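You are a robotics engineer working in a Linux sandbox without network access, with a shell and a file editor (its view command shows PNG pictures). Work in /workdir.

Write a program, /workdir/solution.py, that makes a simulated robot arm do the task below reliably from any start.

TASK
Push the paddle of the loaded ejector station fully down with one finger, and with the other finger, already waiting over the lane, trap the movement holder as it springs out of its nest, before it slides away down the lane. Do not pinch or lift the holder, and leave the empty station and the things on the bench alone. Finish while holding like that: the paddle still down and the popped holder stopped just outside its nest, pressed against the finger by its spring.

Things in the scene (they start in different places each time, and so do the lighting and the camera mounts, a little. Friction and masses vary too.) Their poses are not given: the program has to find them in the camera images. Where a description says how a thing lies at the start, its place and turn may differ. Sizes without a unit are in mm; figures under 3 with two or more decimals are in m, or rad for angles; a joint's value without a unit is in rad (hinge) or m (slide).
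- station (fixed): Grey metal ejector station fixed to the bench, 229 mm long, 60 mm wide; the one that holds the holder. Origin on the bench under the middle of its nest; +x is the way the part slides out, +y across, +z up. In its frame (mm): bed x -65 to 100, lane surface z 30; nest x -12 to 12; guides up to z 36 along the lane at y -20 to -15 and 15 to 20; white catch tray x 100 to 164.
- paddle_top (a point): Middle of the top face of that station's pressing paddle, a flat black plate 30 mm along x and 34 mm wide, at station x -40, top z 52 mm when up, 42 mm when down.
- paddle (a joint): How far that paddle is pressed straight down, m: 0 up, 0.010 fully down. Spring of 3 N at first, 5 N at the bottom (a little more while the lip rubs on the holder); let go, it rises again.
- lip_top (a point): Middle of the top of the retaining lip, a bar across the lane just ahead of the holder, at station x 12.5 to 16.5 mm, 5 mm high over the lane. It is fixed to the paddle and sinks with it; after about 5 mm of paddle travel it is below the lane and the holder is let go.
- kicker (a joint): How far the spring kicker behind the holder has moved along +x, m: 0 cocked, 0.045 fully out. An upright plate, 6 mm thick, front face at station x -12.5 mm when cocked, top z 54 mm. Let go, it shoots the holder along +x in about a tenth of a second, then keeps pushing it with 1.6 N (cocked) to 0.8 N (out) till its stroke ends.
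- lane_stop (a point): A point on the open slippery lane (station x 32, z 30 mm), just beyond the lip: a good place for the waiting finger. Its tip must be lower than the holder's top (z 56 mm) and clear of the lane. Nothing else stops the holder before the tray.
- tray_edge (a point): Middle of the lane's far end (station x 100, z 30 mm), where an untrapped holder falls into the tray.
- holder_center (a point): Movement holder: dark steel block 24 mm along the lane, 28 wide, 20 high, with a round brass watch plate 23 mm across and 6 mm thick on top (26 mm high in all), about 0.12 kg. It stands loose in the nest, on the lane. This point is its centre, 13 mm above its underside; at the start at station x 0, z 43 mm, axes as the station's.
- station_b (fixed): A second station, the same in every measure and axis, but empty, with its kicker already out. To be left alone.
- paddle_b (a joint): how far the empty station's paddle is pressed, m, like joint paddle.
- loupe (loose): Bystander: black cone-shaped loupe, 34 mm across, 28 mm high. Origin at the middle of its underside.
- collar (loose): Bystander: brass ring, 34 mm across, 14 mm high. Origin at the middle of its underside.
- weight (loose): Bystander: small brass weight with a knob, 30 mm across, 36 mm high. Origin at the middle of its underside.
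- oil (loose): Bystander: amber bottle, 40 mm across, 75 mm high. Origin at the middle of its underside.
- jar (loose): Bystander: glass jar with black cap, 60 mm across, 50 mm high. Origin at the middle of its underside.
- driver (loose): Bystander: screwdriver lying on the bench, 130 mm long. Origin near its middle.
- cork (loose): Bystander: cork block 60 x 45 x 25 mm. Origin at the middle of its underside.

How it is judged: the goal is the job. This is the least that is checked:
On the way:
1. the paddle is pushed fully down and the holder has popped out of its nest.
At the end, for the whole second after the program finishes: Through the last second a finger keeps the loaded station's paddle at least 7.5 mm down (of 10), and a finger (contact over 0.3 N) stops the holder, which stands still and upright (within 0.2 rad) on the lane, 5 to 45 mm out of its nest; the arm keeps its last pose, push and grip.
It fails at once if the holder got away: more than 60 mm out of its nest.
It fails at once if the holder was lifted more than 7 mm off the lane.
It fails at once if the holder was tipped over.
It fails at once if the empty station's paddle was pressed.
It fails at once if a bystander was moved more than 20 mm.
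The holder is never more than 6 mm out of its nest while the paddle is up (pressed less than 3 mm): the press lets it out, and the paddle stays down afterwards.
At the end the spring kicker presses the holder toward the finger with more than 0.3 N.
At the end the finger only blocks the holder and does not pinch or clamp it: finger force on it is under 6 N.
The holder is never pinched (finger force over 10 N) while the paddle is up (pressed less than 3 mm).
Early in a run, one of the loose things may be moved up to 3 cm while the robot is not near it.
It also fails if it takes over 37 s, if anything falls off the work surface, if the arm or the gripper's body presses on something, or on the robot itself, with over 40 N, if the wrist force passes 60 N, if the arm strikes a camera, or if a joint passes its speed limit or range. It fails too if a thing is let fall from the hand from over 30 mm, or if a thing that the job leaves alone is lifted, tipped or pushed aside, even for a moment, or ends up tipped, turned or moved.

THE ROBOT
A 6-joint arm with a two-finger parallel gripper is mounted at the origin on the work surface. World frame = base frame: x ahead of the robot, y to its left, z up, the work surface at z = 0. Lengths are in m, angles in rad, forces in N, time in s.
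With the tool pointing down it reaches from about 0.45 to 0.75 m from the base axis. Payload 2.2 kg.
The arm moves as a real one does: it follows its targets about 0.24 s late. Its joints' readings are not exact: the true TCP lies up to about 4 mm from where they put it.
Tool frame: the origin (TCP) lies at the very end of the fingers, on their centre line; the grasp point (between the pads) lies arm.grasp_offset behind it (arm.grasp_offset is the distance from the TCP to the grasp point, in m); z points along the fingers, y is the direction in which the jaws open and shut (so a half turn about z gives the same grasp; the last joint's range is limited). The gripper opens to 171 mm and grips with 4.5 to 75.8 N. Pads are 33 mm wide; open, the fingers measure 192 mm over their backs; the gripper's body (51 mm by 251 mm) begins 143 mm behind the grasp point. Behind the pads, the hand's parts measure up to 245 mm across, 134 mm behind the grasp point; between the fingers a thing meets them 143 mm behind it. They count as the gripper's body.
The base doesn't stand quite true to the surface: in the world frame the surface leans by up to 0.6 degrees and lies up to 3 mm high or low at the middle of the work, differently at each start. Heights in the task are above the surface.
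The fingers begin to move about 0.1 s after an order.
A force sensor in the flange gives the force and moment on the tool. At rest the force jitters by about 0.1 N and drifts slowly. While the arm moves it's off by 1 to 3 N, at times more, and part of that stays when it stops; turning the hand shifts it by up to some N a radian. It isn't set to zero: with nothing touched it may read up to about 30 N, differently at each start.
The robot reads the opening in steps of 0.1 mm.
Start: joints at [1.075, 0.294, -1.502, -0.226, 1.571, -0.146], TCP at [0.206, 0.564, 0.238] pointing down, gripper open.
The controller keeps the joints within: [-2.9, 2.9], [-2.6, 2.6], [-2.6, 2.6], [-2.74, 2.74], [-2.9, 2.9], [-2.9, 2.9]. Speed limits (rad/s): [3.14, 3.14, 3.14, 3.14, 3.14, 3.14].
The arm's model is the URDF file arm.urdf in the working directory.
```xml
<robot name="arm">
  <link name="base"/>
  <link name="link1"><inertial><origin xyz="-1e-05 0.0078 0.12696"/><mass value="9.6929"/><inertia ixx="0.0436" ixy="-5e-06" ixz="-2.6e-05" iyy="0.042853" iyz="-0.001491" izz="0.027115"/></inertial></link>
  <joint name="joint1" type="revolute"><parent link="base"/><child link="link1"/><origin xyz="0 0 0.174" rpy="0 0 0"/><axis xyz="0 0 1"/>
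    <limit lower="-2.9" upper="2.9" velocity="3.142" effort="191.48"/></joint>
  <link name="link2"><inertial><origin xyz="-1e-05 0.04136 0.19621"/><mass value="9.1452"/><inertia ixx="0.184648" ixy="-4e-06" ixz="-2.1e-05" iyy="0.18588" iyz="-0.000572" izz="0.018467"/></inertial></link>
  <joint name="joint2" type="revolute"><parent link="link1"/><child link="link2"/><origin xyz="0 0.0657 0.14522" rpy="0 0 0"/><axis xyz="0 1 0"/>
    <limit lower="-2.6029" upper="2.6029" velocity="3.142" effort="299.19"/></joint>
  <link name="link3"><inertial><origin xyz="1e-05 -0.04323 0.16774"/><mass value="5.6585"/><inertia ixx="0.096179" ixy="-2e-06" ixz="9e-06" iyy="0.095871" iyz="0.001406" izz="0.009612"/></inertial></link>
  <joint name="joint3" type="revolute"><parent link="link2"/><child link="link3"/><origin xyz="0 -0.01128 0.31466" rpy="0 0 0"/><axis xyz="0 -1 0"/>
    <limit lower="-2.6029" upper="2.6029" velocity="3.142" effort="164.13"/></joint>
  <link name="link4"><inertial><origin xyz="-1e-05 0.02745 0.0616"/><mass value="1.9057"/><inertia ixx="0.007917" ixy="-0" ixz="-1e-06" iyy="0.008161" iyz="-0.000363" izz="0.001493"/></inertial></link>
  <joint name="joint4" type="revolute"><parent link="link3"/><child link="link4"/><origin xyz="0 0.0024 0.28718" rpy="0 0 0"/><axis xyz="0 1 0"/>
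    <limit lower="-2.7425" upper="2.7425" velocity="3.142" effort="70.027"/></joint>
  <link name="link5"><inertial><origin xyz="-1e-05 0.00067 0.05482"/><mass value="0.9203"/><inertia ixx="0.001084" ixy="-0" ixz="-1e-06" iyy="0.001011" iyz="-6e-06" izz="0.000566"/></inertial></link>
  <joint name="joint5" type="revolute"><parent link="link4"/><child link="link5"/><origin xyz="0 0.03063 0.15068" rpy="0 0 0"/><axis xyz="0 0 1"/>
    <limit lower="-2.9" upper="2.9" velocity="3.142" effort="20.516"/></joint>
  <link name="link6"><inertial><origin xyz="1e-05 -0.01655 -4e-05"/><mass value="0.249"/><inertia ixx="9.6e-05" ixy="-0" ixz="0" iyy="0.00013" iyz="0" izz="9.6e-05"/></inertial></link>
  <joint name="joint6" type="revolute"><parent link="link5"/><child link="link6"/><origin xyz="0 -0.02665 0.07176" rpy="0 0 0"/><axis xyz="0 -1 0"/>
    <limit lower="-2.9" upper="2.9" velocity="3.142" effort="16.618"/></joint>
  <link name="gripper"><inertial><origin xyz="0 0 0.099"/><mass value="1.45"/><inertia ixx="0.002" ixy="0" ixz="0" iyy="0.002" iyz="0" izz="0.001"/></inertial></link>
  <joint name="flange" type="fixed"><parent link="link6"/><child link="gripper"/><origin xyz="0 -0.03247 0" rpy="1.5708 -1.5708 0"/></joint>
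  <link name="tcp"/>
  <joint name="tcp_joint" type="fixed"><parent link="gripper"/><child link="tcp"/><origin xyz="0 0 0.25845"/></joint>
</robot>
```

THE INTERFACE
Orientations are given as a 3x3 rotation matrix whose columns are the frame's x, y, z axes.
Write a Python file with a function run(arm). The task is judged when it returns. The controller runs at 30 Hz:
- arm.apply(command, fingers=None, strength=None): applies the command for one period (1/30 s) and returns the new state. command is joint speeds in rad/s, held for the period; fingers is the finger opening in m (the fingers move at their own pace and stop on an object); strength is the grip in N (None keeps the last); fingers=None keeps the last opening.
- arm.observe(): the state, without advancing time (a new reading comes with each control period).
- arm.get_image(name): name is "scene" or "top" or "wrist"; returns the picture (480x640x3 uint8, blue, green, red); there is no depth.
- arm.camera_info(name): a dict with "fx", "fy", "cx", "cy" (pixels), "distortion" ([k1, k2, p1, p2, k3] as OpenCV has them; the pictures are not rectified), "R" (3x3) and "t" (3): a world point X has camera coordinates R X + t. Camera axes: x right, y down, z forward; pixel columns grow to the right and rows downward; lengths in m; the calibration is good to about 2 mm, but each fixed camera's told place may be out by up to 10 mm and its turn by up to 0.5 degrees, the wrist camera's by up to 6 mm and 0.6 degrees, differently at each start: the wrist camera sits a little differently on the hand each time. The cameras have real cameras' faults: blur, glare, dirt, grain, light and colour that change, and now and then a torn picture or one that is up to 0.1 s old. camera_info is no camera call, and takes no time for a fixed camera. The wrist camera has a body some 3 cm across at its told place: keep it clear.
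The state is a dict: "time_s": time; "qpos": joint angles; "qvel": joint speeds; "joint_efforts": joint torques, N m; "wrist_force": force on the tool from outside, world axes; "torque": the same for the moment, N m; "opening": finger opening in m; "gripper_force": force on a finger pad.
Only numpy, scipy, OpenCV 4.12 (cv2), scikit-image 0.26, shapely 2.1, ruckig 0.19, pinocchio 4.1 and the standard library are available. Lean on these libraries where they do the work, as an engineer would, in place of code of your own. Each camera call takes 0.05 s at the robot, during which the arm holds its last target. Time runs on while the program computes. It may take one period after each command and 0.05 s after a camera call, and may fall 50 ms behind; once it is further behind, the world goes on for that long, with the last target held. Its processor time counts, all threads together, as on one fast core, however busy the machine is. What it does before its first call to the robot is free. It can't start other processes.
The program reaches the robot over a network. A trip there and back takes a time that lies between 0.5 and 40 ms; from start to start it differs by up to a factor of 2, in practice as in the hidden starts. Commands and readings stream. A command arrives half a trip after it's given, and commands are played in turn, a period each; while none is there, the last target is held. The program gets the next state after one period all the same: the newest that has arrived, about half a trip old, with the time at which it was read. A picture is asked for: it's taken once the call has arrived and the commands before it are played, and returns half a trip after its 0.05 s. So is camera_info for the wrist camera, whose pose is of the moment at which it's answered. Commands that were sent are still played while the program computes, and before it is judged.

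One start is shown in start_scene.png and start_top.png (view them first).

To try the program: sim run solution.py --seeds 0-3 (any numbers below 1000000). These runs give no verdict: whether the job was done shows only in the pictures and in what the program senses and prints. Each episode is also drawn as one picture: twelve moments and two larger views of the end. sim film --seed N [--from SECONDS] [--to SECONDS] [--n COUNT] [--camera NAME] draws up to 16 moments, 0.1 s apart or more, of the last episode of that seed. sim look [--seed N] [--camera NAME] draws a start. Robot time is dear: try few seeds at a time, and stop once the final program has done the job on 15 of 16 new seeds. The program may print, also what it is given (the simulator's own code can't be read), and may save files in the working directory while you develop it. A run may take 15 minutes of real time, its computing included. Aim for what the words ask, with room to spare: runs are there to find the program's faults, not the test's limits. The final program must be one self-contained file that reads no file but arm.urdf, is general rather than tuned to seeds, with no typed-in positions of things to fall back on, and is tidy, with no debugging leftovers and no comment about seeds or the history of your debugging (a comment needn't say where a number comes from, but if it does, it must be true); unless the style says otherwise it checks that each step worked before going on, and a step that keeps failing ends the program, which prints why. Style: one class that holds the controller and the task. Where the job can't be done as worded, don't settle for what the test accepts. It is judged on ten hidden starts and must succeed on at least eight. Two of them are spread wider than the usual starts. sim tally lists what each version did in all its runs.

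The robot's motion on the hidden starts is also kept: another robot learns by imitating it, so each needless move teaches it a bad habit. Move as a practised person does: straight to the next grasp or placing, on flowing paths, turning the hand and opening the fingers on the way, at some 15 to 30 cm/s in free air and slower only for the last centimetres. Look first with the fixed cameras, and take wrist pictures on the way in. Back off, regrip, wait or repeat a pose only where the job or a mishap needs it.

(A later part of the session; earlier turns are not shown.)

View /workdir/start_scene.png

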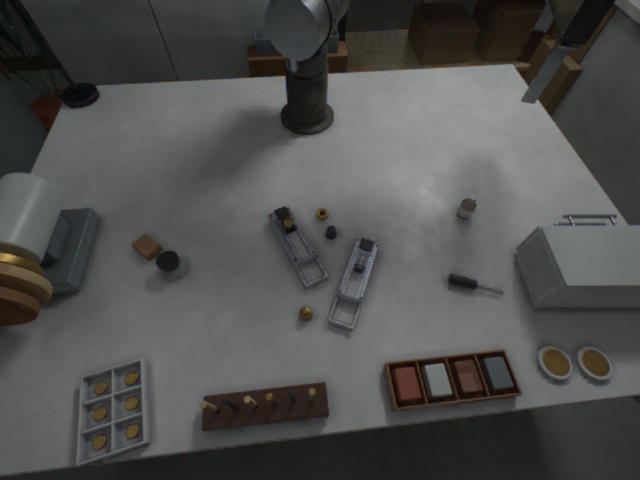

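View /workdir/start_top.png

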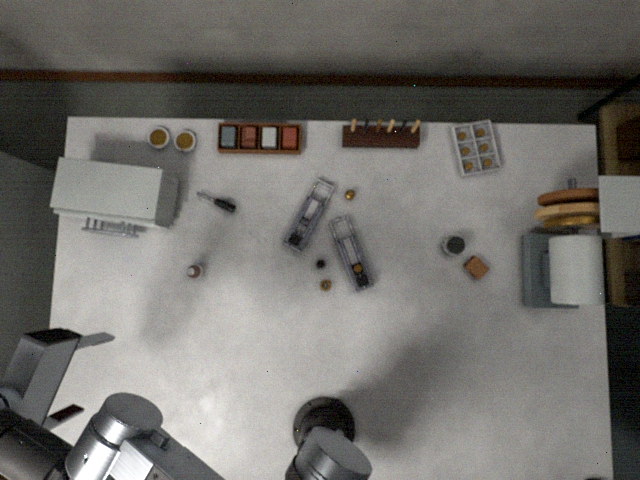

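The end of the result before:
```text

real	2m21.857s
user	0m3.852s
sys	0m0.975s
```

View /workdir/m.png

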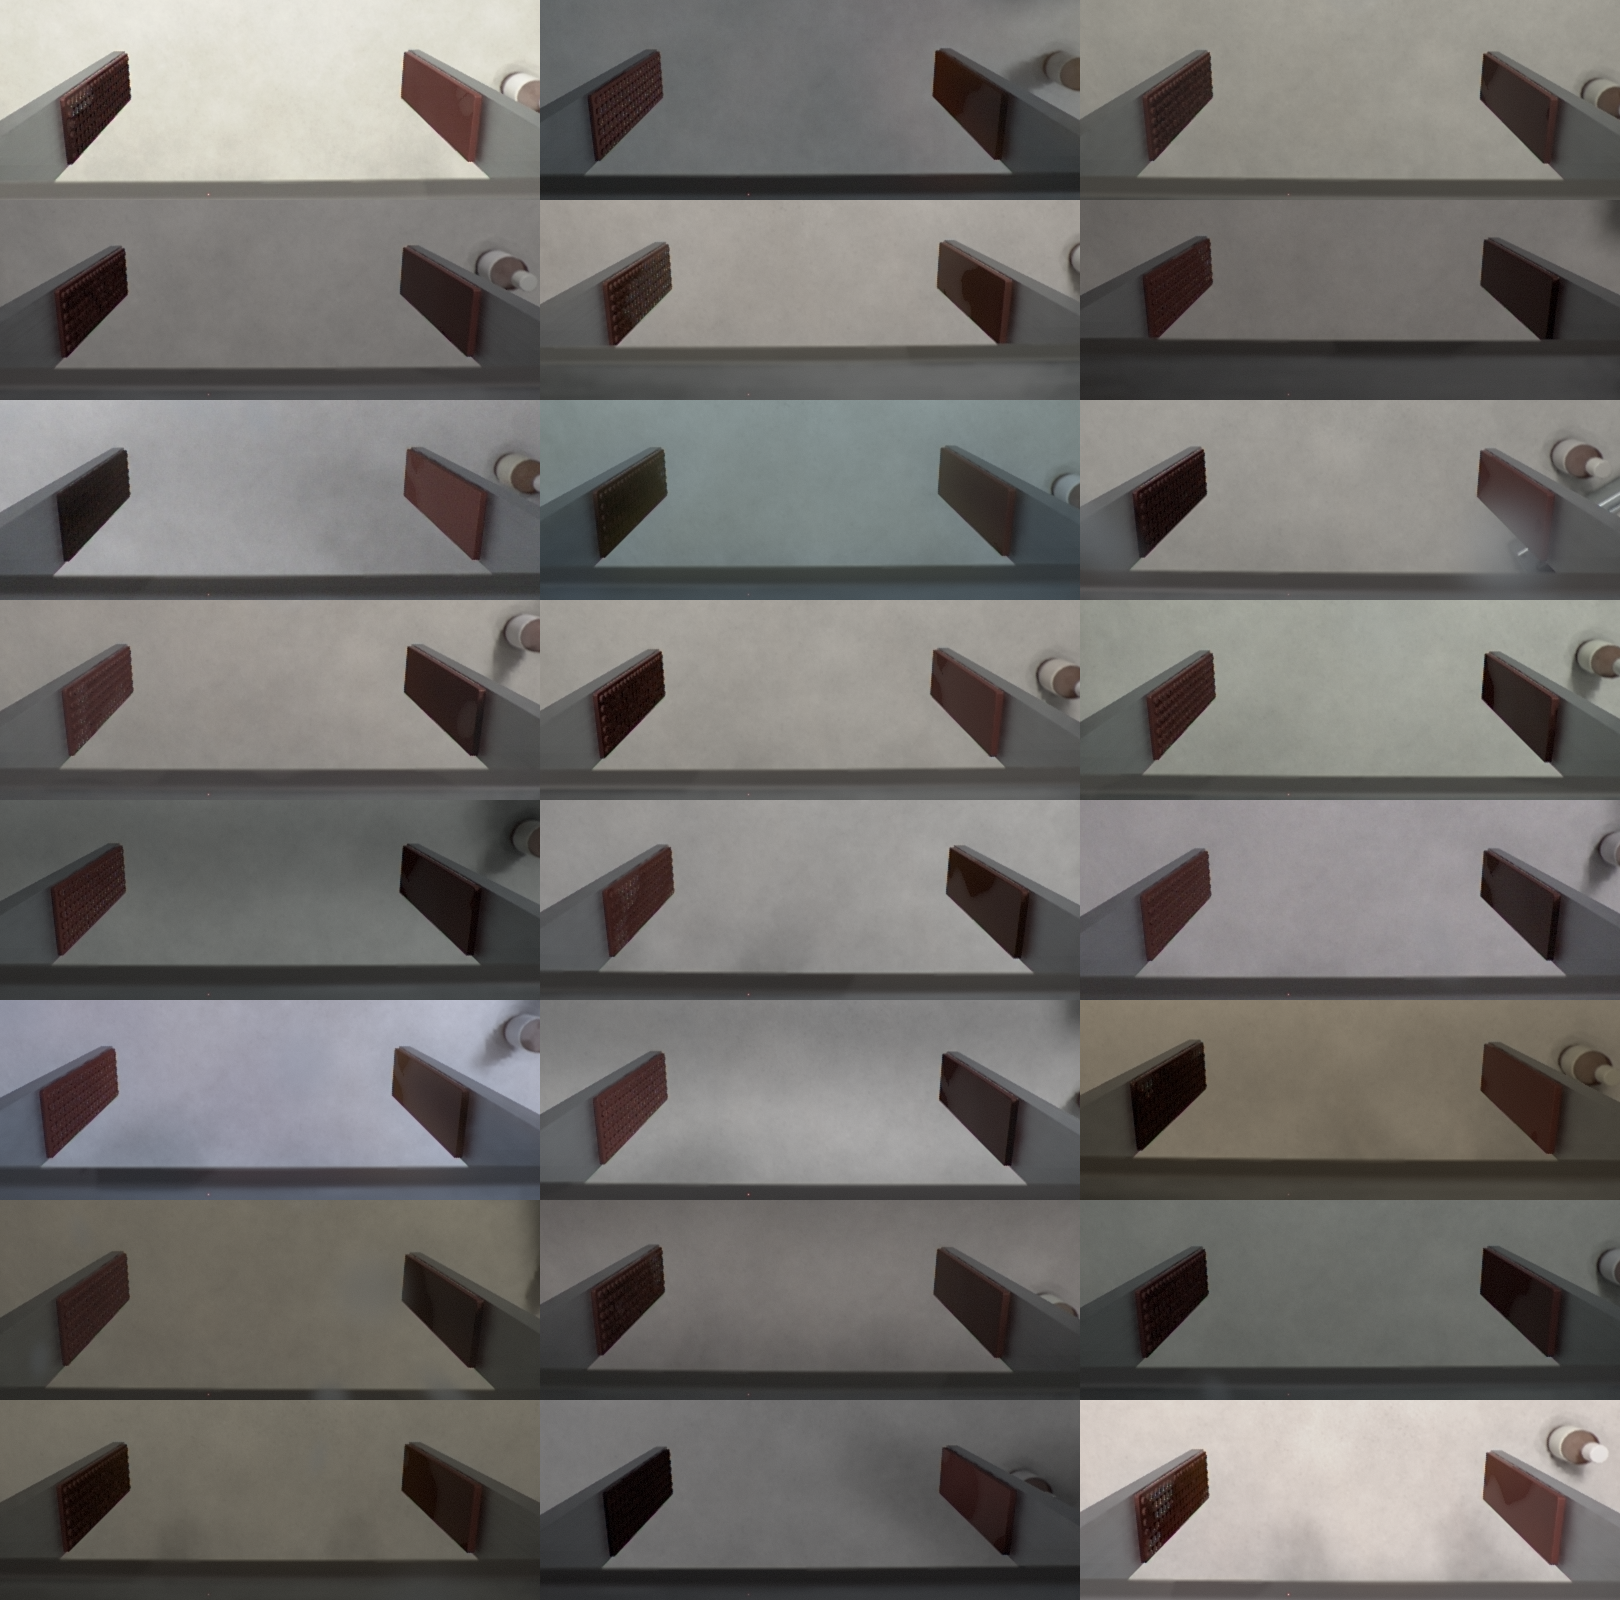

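```bash
cd /workdir; cat > v.py <<'E'
import pickle,numpy as np,cv2,time
cv2.setNumThreads(1)
np.set_printoptions(precision=2,suppress=True,linewidth=200)
d=pickle.load(open('data/p0_0.pkl','rb'))
CELL=.004
def Kof(i): return np.array([[i['fx'],0,i['cx']],[0,i['fy'],i['cy']],[0,0,1]])
PATCH=[(-65,100,-30,30,-.45),(17,100,-15,15,0.),(100,164,-30,30,-.15),(-55,-25,-17,17,-1.3),(-19,17,-14,14,-1.)]
def template():
    x,y=np.meshgrid(np.arange(-80,180)+.5,np.arange(-40,40)+.5)
    t=np.zeros(x.shape+(2,),np.float32)
    for a,b,c,e,v in PATCH: t[(x>a)&(x<b)&(y>c)&(y<e),0]=v
    t[np.hypot(x,y)<11.5]=(-.4,2.)
    return cv2.resize(cv2.GaussianBlur(t,(0,0),3),None,fx=.25,fy=.25,interpolation=cv2.INTER_AREA)
def feats(im):
    f=np.log(cv2.GaussianBlur(im,(0,0),.8).astype(np.float32)+10)
    return np.dstack([f.mean(2),1.5*(f[...,2]-f[...,0])])
def view(F,i,A,size,z=.04):
    # A: pixel->world xy
    H=Kof(i)@np.c_[i['R'][:,:2],i['R'][:,2]*z+i['t']]@A
    return cv2.warpPerspective(F,H,size,flags=cv2.INTER_LINEAR|cv2.WARP_INVERSE_MAP,borderMode=cv2.BORDER_REPLICATE)
def search(im,i,T):
    F=feats(im);out=[]
    for a in np.radians(np.arange(-180,180,6)):
        R=np.array([[np.cos(a),-np.sin(a)],[np.sin(a),np.cos(a)]]);h=.5
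        A=np.eye(3);A[:2,:2]=R*CELL;A[:2,2]=np.array([.55,0])+R@[-h-.078,-h-.038]
        n=int(2*h/CELL)
        S=cv2.matchTemplate(view(F,i,A,(n+T.shape[1],n+T.shape[0])),T,cv2.TM_CCOEFF_NORMED)
        for k in range(2):
            _,m,_,p=cv2.minMaxLoc(S);cv2.circle(S,p,15,-1,-1)
            out.append((m,*(np.array([.55,0])+R@(np.array(p)*CELL-h)),a))
    out=np.array(sorted(out,reverse=True));b=out[0];o=out[np.hypot(*(out[:,1:3]-b[1:3]).T)>.06][0]
    return b,o
if __name__=='__main__':
  T=template();tiles=[]
  for s in range(48):
    r=[]
    for c in('top','scene'):
        im=cv2.imread(f'looks/{c}_{s}.png');t=time.time();b,o=search(im,d[c+'_i'],T);t=time.time()-t;r+=[b,o]
        a=b[3];R=np.array([[np.cos(a),-np.sin(a)],[np.sin(a),np.cos(a)]]);A=np.eye(3);A[:2,:2]=R*.001;A[:2,2]=b[1:3]+R@[-.08,-.04]
        tiles.append(view(im,d[c+'_i'],A,(260,80)))
    print(s,*r,'%.2f'%t)
  cv2.imwrite('m.png',np.vstack([np.hstack(tiles[i:i+6]) for i in range(0,96,6)]))
  cv2.imwrite('m2.png',cv2.resize(np.vstack([np.mean(tiles[0::2],0),np.mean(tiles[1::2],0)]),None,fx=4,fy=4))
  for k in(0,1):
    M=np.mean([feats(t) for t in tiles[k::2]],0);M-=M[:4].mean((0,1));print(M[40,::10].T,M[65,::10].T,M[::5,140].T,sep='\n')
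E
python v.py
```

View /workdir/m.png

```text
0 [ 0.8   0.54  0.18 -0.42] [0.65 0.63 0.02 1.57] [0.65 0.48 0.38 2.09] [ 0.64  0.66 -0.39  0.31] 0.40
1 [ 0.83  0.53 -0.29  0.52] [0.72 0.68 0.01 0.1 ] [ 0.8   0.53 -0.31  0.52] [0.68 0.7  0.01 0.21] 0.40
2 [ 0.75  0.53  0.25 -0.31] [ 0.74  0.62 -0.03  1.15] [ 0.71  0.62 -0.01  1.78] [0.69 0.46 0.4  2.3 ] 0.41
3 [ 0.76  0.57 -0.14  0.  ] [ 0.67  0.64 -0.03  1.99] [ 0.71  0.53 -0.09  0.1 ] [0.66 0.62 0.01 1.99] 0.40
4 [ 0.69  0.69 -0.05 -1.99] [ 0.69  0.59  0.09 -0.31] [0.68 0.53 0.37 2.09] [ 0.66  0.72 -0.04 -1.99] 0.38
5 [ 0.79  0.59 -0.19 -0.21] [ 0.73  0.67 -0.06  0.84] [0.7  0.46 0.35 1.78] [ 0.69  0.56 -0.18 -0.1 ] 0.41
6 [ 0.85  0.5   0.23 -0.1 ] [ 0.68  0.69 -0.03  1.68] [ 0.67  0.68 -0.44  0.63] [ 0.66  0.7  -0.03  2.62] 0.41
7 [ 0.83  0.54 -0.09 -0.31] [0.7  0.51 0.33 1.57] [ 0.67  0.51 -0.05 -0.31] [0.64 0.46 0.4  2.09] 0.41
8 [0.75 0.72 0.02 1.78] [0.73 0.48 0.43 1.68] [0.72 0.74 0.03 1.99] [0.68 0.44 0.34 0.84] 0.42
9 [ 0.82  0.55 -0.12  0.31] [ 0.66  0.45  0.17 -2.09] [ 0.68  0.52 -0.13  0.31] [0.66 0.48 0.44 1.88] 0.40
10 [ 0.76  0.55  0.14 -0.31] [0.7  0.52 0.38 1.57] [0.69 0.43 0.39 2.3 ] [ 0.66  0.65 -0.4   0.42] 0.40
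11 [ 0.7   0.63 -0.04  1.26] [ 0.69  0.51  0.25 -0.21] [0.71 0.5  0.42 2.09] [ 0.7   0.65 -0.03  1.57] 0.39
12 [ 0.8   0.45 -0.17 -0.31] [0.69 0.68 0.04 1.05] [ 0.72  0.42 -0.15 -0.42] [0.72 0.69 0.05 1.05] 0.40
13 [ 0.79  0.56 -0.17 -0.31] [ 0.65  0.67 -0.4   2.2 ] [ 0.71  0.55 -0.16 -0.31] [ 0.65  0.71 -0.39  1.05] 0.42
14 [ 0.84  0.51 -0.25  0.31] [ 0.66  0.59 -0.45 -2.62] [ 0.75  0.46 -0.26  0.31] [0.68 0.48 0.42 1.88] 0.43
15 [ 0.73  0.58  0.15 -0.21] [ 0.69  0.69 -0.04  0.94] [ 0.7   0.53  0.18 -0.31] [ 0.66  0.68 -0.02  0.94] 0.42
16 [ 0.8   0.45 -0.18 -0.1 ] [ 0.67  0.6  -0.44 -2.51] [ 0.74  0.44 -0.16 -0.1 ] [0.68 0.48 0.36 1.99] 0.42
17 [ 0.83  0.61  0.03 -0.21] [0.72 0.48 0.39 1.88] [ 0.66  0.65 -0.03 -1.68] [0.66 0.59 0.07 0.42] 0.43
18 [ 0.81  0.54 -0.22 -0.42] [ 0.66  0.53 -0.48 -2.83] [ 0.75  0.52 -0.19 -0.42] [ 0.65  0.81 -0.44 -2.93] 0.40
19 [ 0.84  0.53 -0.27 -0.42] [ 0.72  0.72 -0.01  1.36] [ 0.72  0.53 -0.28 -0.42] [0.7  0.46 0.34 2.3 ] 0.41
20 [ 0.72  0.49 -0.12  0.21] [0.68 0.63 0.04 1.26] [ 0.74  0.46 -0.15  0.1 ] [0.68 0.46 0.38 2.2 ] 0.43
21 [ 0.8   0.61  0.14 -0.31] [0.67 0.49 0.32 1.57] [0.67 0.44 0.3  2.41] [ 0.63  0.68 -0.37  0.31] 0.41
22 [ 0.9   0.61 -0.11  0.21] [ 0.68  0.71 -0.01  2.83] [ 0.7   0.59 -0.08  0.  ] [0.67 0.45 0.4  2.62] 0.41
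23 [0.7  0.49 0.42 1.57] [ 0.68  0.59  0.21 -0.1 ] [0.7  0.51 0.46 2.2 ] [0.66 0.71 0.03 2.41] 0.40
24 [ 0.75  0.47 -0.12 -0.1 ] [0.69 0.49 0.36 1.47] [ 0.69  0.45 -0.1  -0.1 ] [0.67 0.46 0.4  2.2 ] 0.42
25 [0.72 0.71 0.11 1.15] [ 0.7   0.64  0.02 -0.21] [0.65 0.72 0.11 1.05] [ 0.64  0.62  0.03 -0.1 ] 0.41
26 [0.7  0.59 0.13 0.1 ] [ 0.69  0.73 -0.02  1.15] [0.73 0.57 0.18 0.21] [0.69 0.5  0.44 2.09] 0.43
27 [ 0.88  0.56 -0.16 -0.21] [0.71 0.43 0.35 1.68] [0.68 0.43 0.4  2.3 ] [ 0.66  0.54 -0.13 -0.31] 0.41
28 [0.71 0.47 0.37 1.68] [ 0.66  0.62 -0.    1.15] [ 0.66  0.73 -0.4   0.1 ] [0.65 0.49 0.41 2.09] 0.39
29 [ 0.77  0.58  0.06 -0.21] [0.71 0.51 0.3  1.57] [0.71 0.53 0.35 2.2 ] [ 0.68  0.73 -0.   -1.78] 0.40
30 [0.76 0.44 0.24 0.1 ] [ 0.71  0.67 -0.02  1.05] [0.7  0.46 0.41 1.88] [0.69 0.45 0.24 0.1 ] 0.42
31 [ 0.79  0.46 -0.09 -0.1 ] [ 0.72  0.69 -0.02  1.15] [ 0.72  0.47 -0.09  0.  ] [0.69 0.49 0.39 2.09] 0.41
32 [ 0.78  0.55 -0.09 -0.21] [0.71 0.41 0.34 1.47] [0.69 0.35 0.37 2.3 ] [ 0.69  0.49 -0.08 -0.31] 0.42
33 [ 0.83  0.58 -0.16 -0.21] [0.7  0.66 0.01 1.78] [ 0.71  0.54 -0.14 -0.31] [0.7  0.64 0.04 2.2 ] 0.40
34 [0.82 0.61 0.07 0.  ] [0.7  0.5  0.34 1.99] [ 0.69  0.58  0.34 -2.09] [0.68 0.57 0.08 0.31] 0.41
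35 [ 0.89  0.42 -0.33  0.42] [0.7  0.44 0.33 1.36] [ 0.72  0.42 -0.33  0.42] [0.71 0.43 0.34 2.3 ] 0.38
36 [0.72 0.55 0.28 0.  ] [0.7  0.71 0.05 1.15] [0.7  0.47 0.41 2.09] [ 0.66  0.55  0.27 -0.1 ] 0.39
37 [ 0.86  0.55 -0.32  0.21] [ 0.71  0.62 -0.01 -1.15] [ 0.77  0.55 -0.31  0.1 ] [ 0.68  0.65  0.01 -1.47] 0.41
38 [0.73 0.73 0.01 1.26] [0.69 0.58 0.22 0.1 ] [0.71 0.74 0.06 1.26] [0.67 0.44 0.39 1.88] 0.40
39 [ 0.78  0.5  -0.06  0.  ] [0.7  0.76 0.15 1.68] [0.72 0.48 0.38 2.09] [ 0.68  0.65  0.29 -2.09] 0.42
40 [ 0.85  0.56 -0.24 -0.42] [0.7  0.48 0.37 2.09] [ 0.77  0.54 -0.22 -0.42] [0.66 0.49 0.42 2.41] 0.42
41 [0.69 0.54 0.32 1.57] [0.66 0.58 0.13 0.52] [0.75 0.51 0.33 2.3 ] [0.74 0.55 0.14 0.42] 0.42
42 [0.71 0.71 0.02 1.05] [0.7  0.54 0.22 0.21] [0.7  0.47 0.23 0.21] [ 0.65  0.43 -0.02 -2.3 ] 0.42
43 [0.71 0.56 0.12 0.52] [0.71 0.48 0.37 1.36] [0.71 0.54 0.13 0.73] [0.71 0.46 0.38 2.2 ] 0.43
44 [0.73 0.52 0.05 0.42] [0.69 0.42 0.33 1.47] [0.71 0.54 0.07 0.42] [0.65 0.47 0.36 2.2 ] 0.42
45 [0.8  0.57 0.09 0.21] [ 0.74  0.68 -0.05  0.21] [0.7  0.55 0.12 0.42] [ 0.66  0.68 -0.03  0.42] 0.41
46 [ 0.75  0.7  -0.05  1.36] [0.69 0.54 0.15 0.52] [0.72 0.5  0.19 0.42] [ 0.68  0.69 -0.03  1.26] 0.38
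47 [ 0.72  0.48  0.21 -0.31] [ 0.71  0.66 -0.04  1.36] [0.66 0.48 0.37 2.3 ] [ 0.65  0.7  -0.38  0.21] 0.42
[[ 0.14 -0.   -0.19 -0.72 -0.79 -0.81 -0.69 -0.56 -0.29 -0.27  0.13  0.24  0.28  0.27  0.28  0.27  0.27  0.25  0.04  0.18  0.25  0.26  0.21  0.12  0.17  0.27]
 [-0.   -0.01 -0.04  0.03  0.06  0.06  0.02  0.84  1.16  0.86  0.   -0.02 -0.02 -0.02 -0.02 -0.02 -0.03 -0.03 -0.02 -0.02 -0.02 -0.02 -0.01 -0.01 -0.   -0.  ]]
[[ 0.24  0.13  0.03  0.06  0.04  0.05  0.04  0.05  0.1   0.15  0.18  0.19  0.2   0.19  0.18  0.17  0.17  0.13  0.04  0.09  0.14  0.14  0.12  0.14  0.24  0.3 ]
 [-0.   -0.   -0.05 -0.05 -0.05 -0.05 -0.05 -0.05 -0.06 -0.05 -0.05 -0.05 -0.05 -0.05 -0.05 -0.04 -0.04 -0.04 -0.01 -0.   -0.   -0.    0.   -0.   -0.   -0.  ]]
[[-0.08 -0.07 -0.09 -0.07 -0.01  0.09  0.22  0.25  0.28  0.27  0.22  0.15  0.12  0.18  0.2   0.25]
 [-0.   -0.01 -0.02 -0.03 -0.05 -0.05 -0.04 -0.03 -0.02 -0.02 -0.03 -0.04 -0.05 -0.05 -0.05 -0.03]]
[[ 0.08  0.04 -0.33 -0.72 -0.75 -0.75 -0.63 -0.47 -0.44 -0.58 -0.63 -0.04  0.1   0.12  0.13  0.13  0.13  0.14  0.13  0.03 -0.04  0.03  0.11  0.13  0.12  0.09]
 [-0.01 -0.01  0.01  0.07  0.09  0.04  0.22  0.66  0.7   0.39  0.02 -0.04 -0.02 -0.04 -0.   -0.03 -0.03  0.   -0.02 -0.04 -0.02 -0.02 -0.02 -0.01 -0.02  0.01]]
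[[ 0.06  0.03 -0.05 -0.22 -0.2  -0.15 -0.12 -0.09 -0.09 -0.08 -0.04  0.01  0.03  0.04  0.04  0.04  0.05  0.06  0.03  0.02 -0.02  0.02  0.08  0.1   0.1   0.08]
 [-0.    0.01 -0.01 -0.   -0.02 -0.01 -0.02 -0.01 -0.02 -0.01 -0.02 -0.02 -0.04 -0.05 -0.02 -0.02 -0.02 -0.03 -0.02 -0.04 -0.02 -0.01 -0.01 -0.   -0.   -0.  ]]
[[-0.02 -0.02 -0.04 -0.07 -0.06 -0.01  0.06  0.1   0.13  0.14  0.09  0.05  0.04  0.04  0.08  0.11]
 [ 0.   -0.   -0.01 -0.02 -0.04 -0.05 -0.03 -0.03 -0.   -0.01 -0.01 -0.01 -0.03 -0.02 -0.01  0.  ]]
[ WARN:0@40.029] global loadsave.cpp:1063 imwrite_ Unsupported depth image for selected encoder is fallbacked to CV_8U.
```

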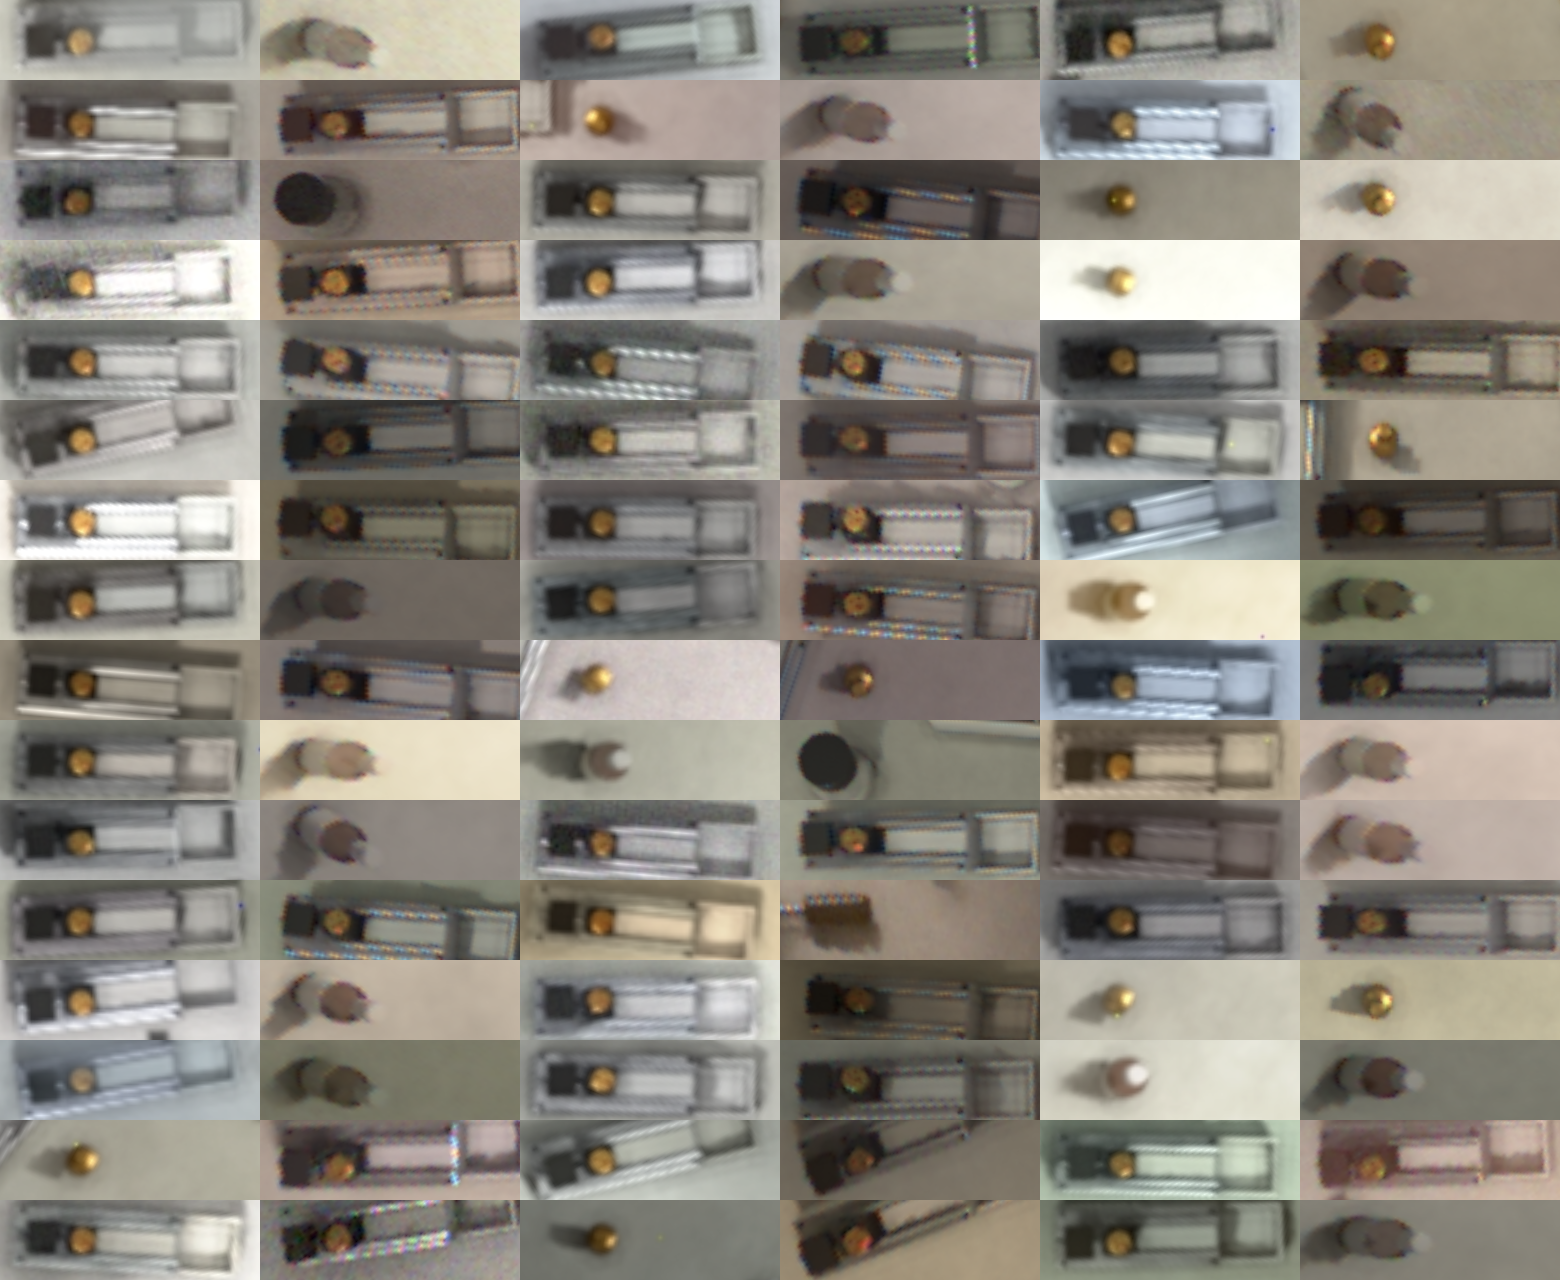

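```bash
cd /workdir; cat > v2.py <<'E'
import pickle,numpy as np,cv2,time
from v import view,Kof,d
from skimage.feature import peak_local_max
E=[ # from, to (mm); darker on the left... sign
 ((22,15),(96,15),30,1),((96,-15),(22,-15),30,1),((17,-12),(17,12),33,1),
 ((-27,17),(-53,17),52,1),((-55,15),(-55,-15),52,1),((-53,-17),(-27,-17),52,1),
 ((96,30),(-60,30),30,0),((-60,-30),(96,-30),30,0),((100,-26),(100,26),30,0),((-65,26),(-65,-26),30,0),
 ((104,30),(160,30),20,0),((104,-30),(160,-30),20,0),((164,-26),(164,26),20,0)]
N=10
def model():
    P=[];Nn=[]
    for a,b,z,s in E:
        a=np.array(a,float);b=np.array(b,float);t=(b-a)/np.linalg.norm(b-a)
        P.append(np.c_[np.linspace(a,b,N),np.full(N,z)]);Nn.append(np.tile([-t[1],t[0],0],(N,1)))
    return np.vstack(P)/1e3,np.vstack(Nn),np.array([e[3] for e in E],bool)
P,Nn,S=model()
def sample(L,i,X):
    u=(X@i['R'].T+i['t'])@Kof(i).T
    return cv2.remap(L,(u[...,:2]/u[...,2:]).astype(np.float32),None,cv2.INTER_LINEAR,borderMode=cv2.BORDER_REPLICATE)
def segs(L,i,poses,w):
    Q=np.vstack([P-w*Nn,P+w*Nn])-[0,0,.056]
    c,s=np.cos(poses[:,3:]),np.sin(poses[:,3:])
    X=np.stack([c*Q[:,0]-s*Q[:,1],s*Q[:,0]+c*Q[:,1],0*c+Q[:,2]],-1)+poses[:,None,:3]
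    v=sample(L,i,X).reshape(len(poses),2,-1,N)
    return np.tanh((v[:,0]-v[:,1])/.12).mean(2)
def score(L,i,poses,w):
    g=segs(L,i,poses,w);return np.where(S,g,.7*abs(g)).mean(1)
def brass(im,i,c,half,cell,n):
    f=np.log(im.astype(np.float32)+15);Y=f[...,2]-f[...,0]
    A=np.array([[cell,0,c[0]-half[0]],[0,cell,c[1]-half[1]],[0,0,1]])
    V=view(Y,i,A,(int(2*half[0]/cell),int(2*half[1]/cell)),.056)
    B=cv2.GaussianBlur(V,(0,0),.006/cell)-cv2.GaussianBlur(V,(0,0),.014/cell)
    p=peak_local_max(B,int(.015/cell),num_peaks=n,threshold_abs=.03)
    return np.c_[p[:,::-1]*cell+A[:2,2],np.full(len(p),.056)],B[tuple(p.T)]
def search(im,i):
    L=np.log(cv2.GaussianBlur(im.astype(np.float32).mean(2),(0,0),.7)+10)
    out=[]
    for c,b in zip(*brass(im,i,(.55,0),(.25,.48),.002,24)):
        ya=np.radians(np.arange(-180,180,3.));po=np.c_[np.tile(c,(len(ya),1)),ya]
        p=po[score(L,i,po,.004).argmax()]
        po=p+np.stack(np.meshgrid([-.002,0,.002],[-.002,0,.002],[0],np.radians([-3,-1.5,0,1.5,3])),-1).reshape(-1,4)
        s=score(L,i,po,.003);p=po[s.argmax()];out.append((s.max(),b,*p,*segs(L,i,p[None],.003)[0]))
    return np.array(sorted(out,reverse=True))
if __name__=='__main__':
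  tiles=[];G=[]
  for s in range(48):
    r=[]
    for c in('top','scene'):
        im=cv2.imread(f'looks/{c}_{s}.png');t=time.time();o=search(im,d[c+'_i']);t=time.time()-t;b=o[0];r+=[b[[0,1,2,3,5]],o[1,:4],(o[:,1]>b[1]).sum()];G.append(b[6:])
        a=b[5];R=np.array([[np.cos(a),-np.sin(a)],[np.sin(a),np.cos(a)]]);A=np.eye(3);A[:2,:2]=R*.001;A[:2,2]=b[2:4]+R@[-.08,-.04]
        tiles.append(view(im,d[c+'_i'],A,(260,80)))
    print(s,*r,'%.2f'%t)
  for k in(0,1):print(np.mean(G[k::2],0),np.std(G[k::2],0))
  cv2.imwrite('m.png',np.vstack([np.hstack(tiles[i:i+6]) for i in range(0,96,6)]))
E
python v2.py
```

View /workdir/m.png

```text
0 [ 0.55  0.24  0.54  0.18 -0.47] [ 0.32  0.15  0.52 -0.41] 0 [ 0.71  0.33  0.52  0.18 -0.45] [ 0.35  0.15  0.53 -0.42] 0 0.05
1 [ 0.65  0.34  0.53 -0.28  0.45] [0.39 0.04 0.65 0.22] 0 [ 0.65  0.07  0.62  0.24 -0.21] [ 0.65  0.31  0.54 -0.31] 12 0.04
2 [ 0.72  0.42  0.52  0.25 -0.39] [0.38 0.04 0.49 0.27] 2 [ 0.49  0.2   0.51  0.27 -0.39] [0.36 0.18 0.64 0.34] 4 0.04
3 [ 0.57  0.39  0.57 -0.13 -0.08] [0.33 0.05 0.55 0.21] 1 [ 0.73  0.27  0.54 -0.09  0.08] [0.36 0.11 0.67 0.36] 1 0.04
4 [ 0.69  0.34  0.59  0.08 -0.42] [ 0.41  0.04  0.63 -0.28] 2 [ 0.75  0.27  0.59  0.09 -0.37] [ 0.37  0.04  0.66 -0.27] 1 0.05
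5 [ 0.58  0.37  0.59 -0.18 -0.31] [ 0.35  0.16  0.53 -0.43] 0 [ 0.57  0.37  0.56 -0.18 -0.18] [0.56 0.07 0.51 0.07] 1 0.05
6 [ 0.64  0.4   0.49  0.23 -0.13] [ 0.35  0.46  0.78 -0.43] 2 [ 0.56  0.33  0.48  0.22 -0.1 ] [0.4  0.05 0.58 0.19] 0 0.04
7 [ 0.69  0.4   0.53 -0.09 -0.29] [ 0.36  0.04  0.49 -0.08] 0 [ 0.65  0.37  0.52 -0.05 -0.26] [0.55 0.03 0.62 0.13] 0 0.04
8 [0.69 0.36 0.44 0.32 0.21] [0.38 0.03 0.48 0.39] 3 [0.73 0.31 0.45 0.33 0.29] [ 0.48  0.12  0.6  -0.11] 1 0.04
9 [ 0.59  0.36  0.55 -0.12  0.21] [0.32 0.07 0.49 0.41] 0 [ 0.64  0.34  0.53 -0.13  0.21] [0.35 0.04 0.72 0.37] 1 0.04
10 [ 0.72  0.41  0.54  0.14 -0.34] [ 0.33  0.16  0.47 -0.36] 0 [ 0.66  0.33  0.47  0.14 -0.31] [0.41 0.04 0.5  0.14] 0 0.05
11 [ 0.5   0.18  0.51  0.24 -0.45] [ 0.3   0.19  0.79 -0.43] 2 [ 0.72  0.37  0.52  0.28 -0.47] [ 0.48  0.04  0.49 -0.26] 0 0.04
12 [ 0.56  0.41  0.45 -0.17 -0.42] [0.33 0.05 0.63 0.35] 0 [ 0.63  0.33  0.43 -0.15 -0.42] [0.38 0.1  0.67 0.35] 0 0.05
13 [ 0.58  0.38  0.56 -0.16 -0.31] [ 0.33  0.03  0.53 -0.16] 0 [ 0.6   0.33  0.56 -0.16 -0.29] [0.37 0.08 0.67 0.34] 1 0.04
14 [ 0.72  0.41  0.51 -0.25  0.26] [0.31 0.06 0.55 0.4 ] 0 [ 0.73  0.34  0.46 -0.26  0.34] [0.44 0.08 0.63 0.12] 1 0.04
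15 [ 0.61  0.36  0.58  0.15 -0.47] [0.37 0.04 0.66 0.29] 1 [ 0.68  0.31  0.54  0.17 -0.37] [ 0.52  0.06  0.47 -0.18] 1 0.04
16 [ 0.58  0.4   0.45 -0.18 -0.24] [0.36 0.04 0.61 0.32] 0 [ 0.65  0.24  0.45 -0.16 -0.16] [ 0.31  0.07  0.47 -0.15] 1 0.04
17 [ 0.67  0.41  0.61  0.03 -0.16] [ 0.34  0.03  0.46 -0.24] 0 [ 0.72  0.38  0.6   0.06 -0.1 ] [ 0.4   0.23  0.55 -0.02] 0 0.05
18 [ 0.55  0.39  0.54 -0.21 -0.52] [0.32 0.05 0.56 0.34] 0 [ 0.67  0.3   0.52 -0.2  -0.45] [0.45 0.08 0.61 0.15] 1 0.05
19 [ 0.55  0.41  0.53 -0.26 -0.52] [ 0.33  0.05  0.49 -0.24] 0 [ 0.72  0.35  0.54 -0.27 -0.37] [0.49 0.06 0.47 0.1 ] 0 0.04
20 [ 0.62  0.39  0.49 -0.12 -0.08] [ 0.33  0.15  0.51 -0.41] 1 [ 0.61  0.26  0.46 -0.14  0.05] [0.4  0.13 0.56 0.32] 1 0.05
21 [ 0.73  0.38  0.61  0.14 -0.37] [ 0.32  0.03  0.44 -0.04] 1 [ 0.59  0.3   0.58  0.13 -0.31] [ 0.55  0.06  0.48 -0.08] 0 0.04
22 [ 0.6   0.45  0.61 -0.11  0.13] [ 0.32  0.16  0.54 -0.43] 0 [ 0.71  0.34  0.59 -0.08  0.05] [0.43 0.05 0.57 0.17] 0 0.04
23 [ 0.66  0.34  0.58  0.21 -0.39] [0.38 0.22 0.67 0.28] 1 [ 0.72  0.33  0.59  0.24 -0.42] [ 0.46  0.05  0.63 -0.07] 1 0.04
24 [ 0.58  0.44  0.47 -0.12 -0.13] [ 0.37  0.2   0.54 -0.02] 1 [ 0.62  0.35  0.45 -0.1  -0.1 ] [0.45 0.13 0.48 0.08] 0 0.04
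25 [ 0.55  0.37  0.64  0.02 -0.21] [0.29 0.06 0.54 0.34] 0 [ 0.68  0.36  0.62  0.03 -0.21] [ 0.53  0.05  0.55 -0.17] 0 0.04
26 [0.62 0.41 0.59 0.13 0.1 ] [ 0.37  0.16  0.5  -0.42] 1 [0.75 0.34 0.58 0.18 0.21] [ 0.49  0.03  0.51 -0.26] 1 0.04
27 [ 0.64  0.42  0.56 -0.16 -0.21] [0.35 0.08 0.63 0.26] 0 [ 0.55  0.37  0.54 -0.13 -0.31] [ 0.37  0.08  0.52 -0.08] 1 0.05
28 [ 0.66  0.38  0.48  0.22 -0.45] [ 0.34  0.38  0.77 -0.44] 2 [ 0.67  0.28  0.49  0.24 -0.42] [0.33 0.09 0.61 0.16] 1 0.05
29 [ 0.67  0.41  0.58  0.07 -0.21] [0.42 0.08 0.64 0.35] 1 [ 0.71  0.16  0.58  0.11 -0.24] [0.32 0.04 0.61 0.1 ] 1 0.04
30 [0.64 0.4  0.43 0.24 0.1 ] [ 0.29  0.16  0.49 -0.39] 1 [0.76 0.28 0.45 0.24 0.13] [0.38 0.05 0.56 0.27] 1 0.04
31 [ 0.59  0.41  0.46 -0.09 -0.16] [ 0.35  0.41  0.76 -0.41] 1 [ 0.73  0.37  0.48 -0.09  0.  ] [0.47 0.04 0.53 0.13] 0 0.05
32 [ 0.62  0.35  0.54 -0.09 -0.24] [0.41 0.06 0.61 0.27] 1 [ 0.65  0.27  0.5  -0.08 -0.18] [0.4  0.09 0.65 0.29] 1 0.05
33 [ 0.61  0.42  0.58 -0.16 -0.34] [0.38 0.1  0.58 0.37] 0 [ 0.68  0.34  0.55 -0.13 -0.21] [0.41 0.07 0.56 0.42] 1 0.05
34 [0.63 0.45 0.61 0.07 0.1 ] [0.41 0.05 0.63 0.36] 0 [0.61 0.3  0.58 0.08 0.08] [ 0.43  0.05  0.66 -0.18] 1 0.05
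35 [ 0.66  0.43  0.42 -0.33  0.31] [0.36 0.03 0.58 0.07] 0 [ 0.65  0.32  0.42 -0.33  0.37] [0.43 0.04 0.67 0.36] 0 0.04
36 [ 0.67  0.39  0.55  0.28 -0.1 ] [ 0.37  0.17  0.46 -0.36] 0 [ 0.77  0.31  0.56  0.27 -0.08] [0.36 0.04 0.65 0.34] 1 0.04
37 [ 0.52  0.4   0.54 -0.32  0.08] [0.36 0.16 0.62 0.27] 0 [ 0.63  0.32  0.56 -0.3   0.1 ] [0.42 0.07 0.57 0.24] 0 0.05
38 [0.62 0.35 0.58 0.22 0.1 ] [0.4  0.09 0.66 0.31] 0 [0.72 0.23 0.54 0.28 0.16] [ 0.42  0.07  0.59 -0.27] 0 0.04
39 [ 0.55  0.25  0.5  -0.06 -0.29] [0.27 0.38 0.75 0.14] 1 [ 0.68  0.33  0.51 -0.07 -0.18] [ 0.42  0.08  0.47 -0.06] 0 0.04
40 [ 0.52  0.4   0.57 -0.24 -0.39] [0.38 0.07 0.6  0.3 ] 0 [ 0.71  0.28  0.55 -0.22 -0.42] [0.35 0.09 0.64 0.38] 1 0.04
41 [0.61 0.31 0.58 0.13 0.24] [0.26 0.03 0.61 0.33] 1 [0.71 0.39 0.56 0.14 0.29] [0.37 0.04 0.65 0.19] 0 0.04
42 [0.64 0.36 0.54 0.22 0.16] [0.42 0.05 0.66 0.38] 1 [0.7  0.35 0.48 0.23 0.18] [0.37 0.04 0.63 0.38] 0 0.04
43 [0.61 0.41 0.56 0.11 0.21] [ 0.37  0.17  0.46 -0.38] 1 [0.72 0.28 0.55 0.12 0.34] [ 0.41  0.04  0.62 -0.29] 1 0.04
44 [0.58 0.36 0.52 0.05 0.34] [ 0.32  0.16  0.51 -0.36] 1 [0.72 0.23 0.54 0.07 0.37] [ 0.42  0.05  0.52 -0.09] 1 0.04
45 [0.55 0.42 0.57 0.08 0.21] [0.27 0.1  0.49 0.32] 0 [0.7  0.31 0.56 0.11 0.26] [0.44 0.2  0.65 0.37] 1 0.05
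46 [0.61 0.43 0.54 0.14 0.08] [0.4  0.07 0.66 0.35] 2 [0.72 0.35 0.51 0.18 0.05] [ 0.49  0.06  0.51 -0.2 ] 0 0.05
47 [ 0.72  0.35  0.47  0.21 -0.34] [0.38 0.07 0.44 0.22] 1 [ 0.69  0.29  0.46  0.21 -0.34] [ 0.49  0.04  0.5  -0.32] 1 0.05
[ 0.7   0.83  0.97  0.99  0.96  0.95  0.31 -0.02 -0.03  0.43 -0.31  0.04  0.18] [0.2  0.14 0.06 0.02 0.05 0.06 0.37 0.5  0.46 0.39 0.72 0.79 0.51]
[ 0.77  0.86  0.96  0.98  0.98  0.91  0.44  0.21 -0.51  0.81 -0.46 -0.26 -0.38] [0.29 0.14 0.14 0.07 0.1  0.14 0.52 0.37 0.42 0.22 0.73 0.79 0.6 ]
```

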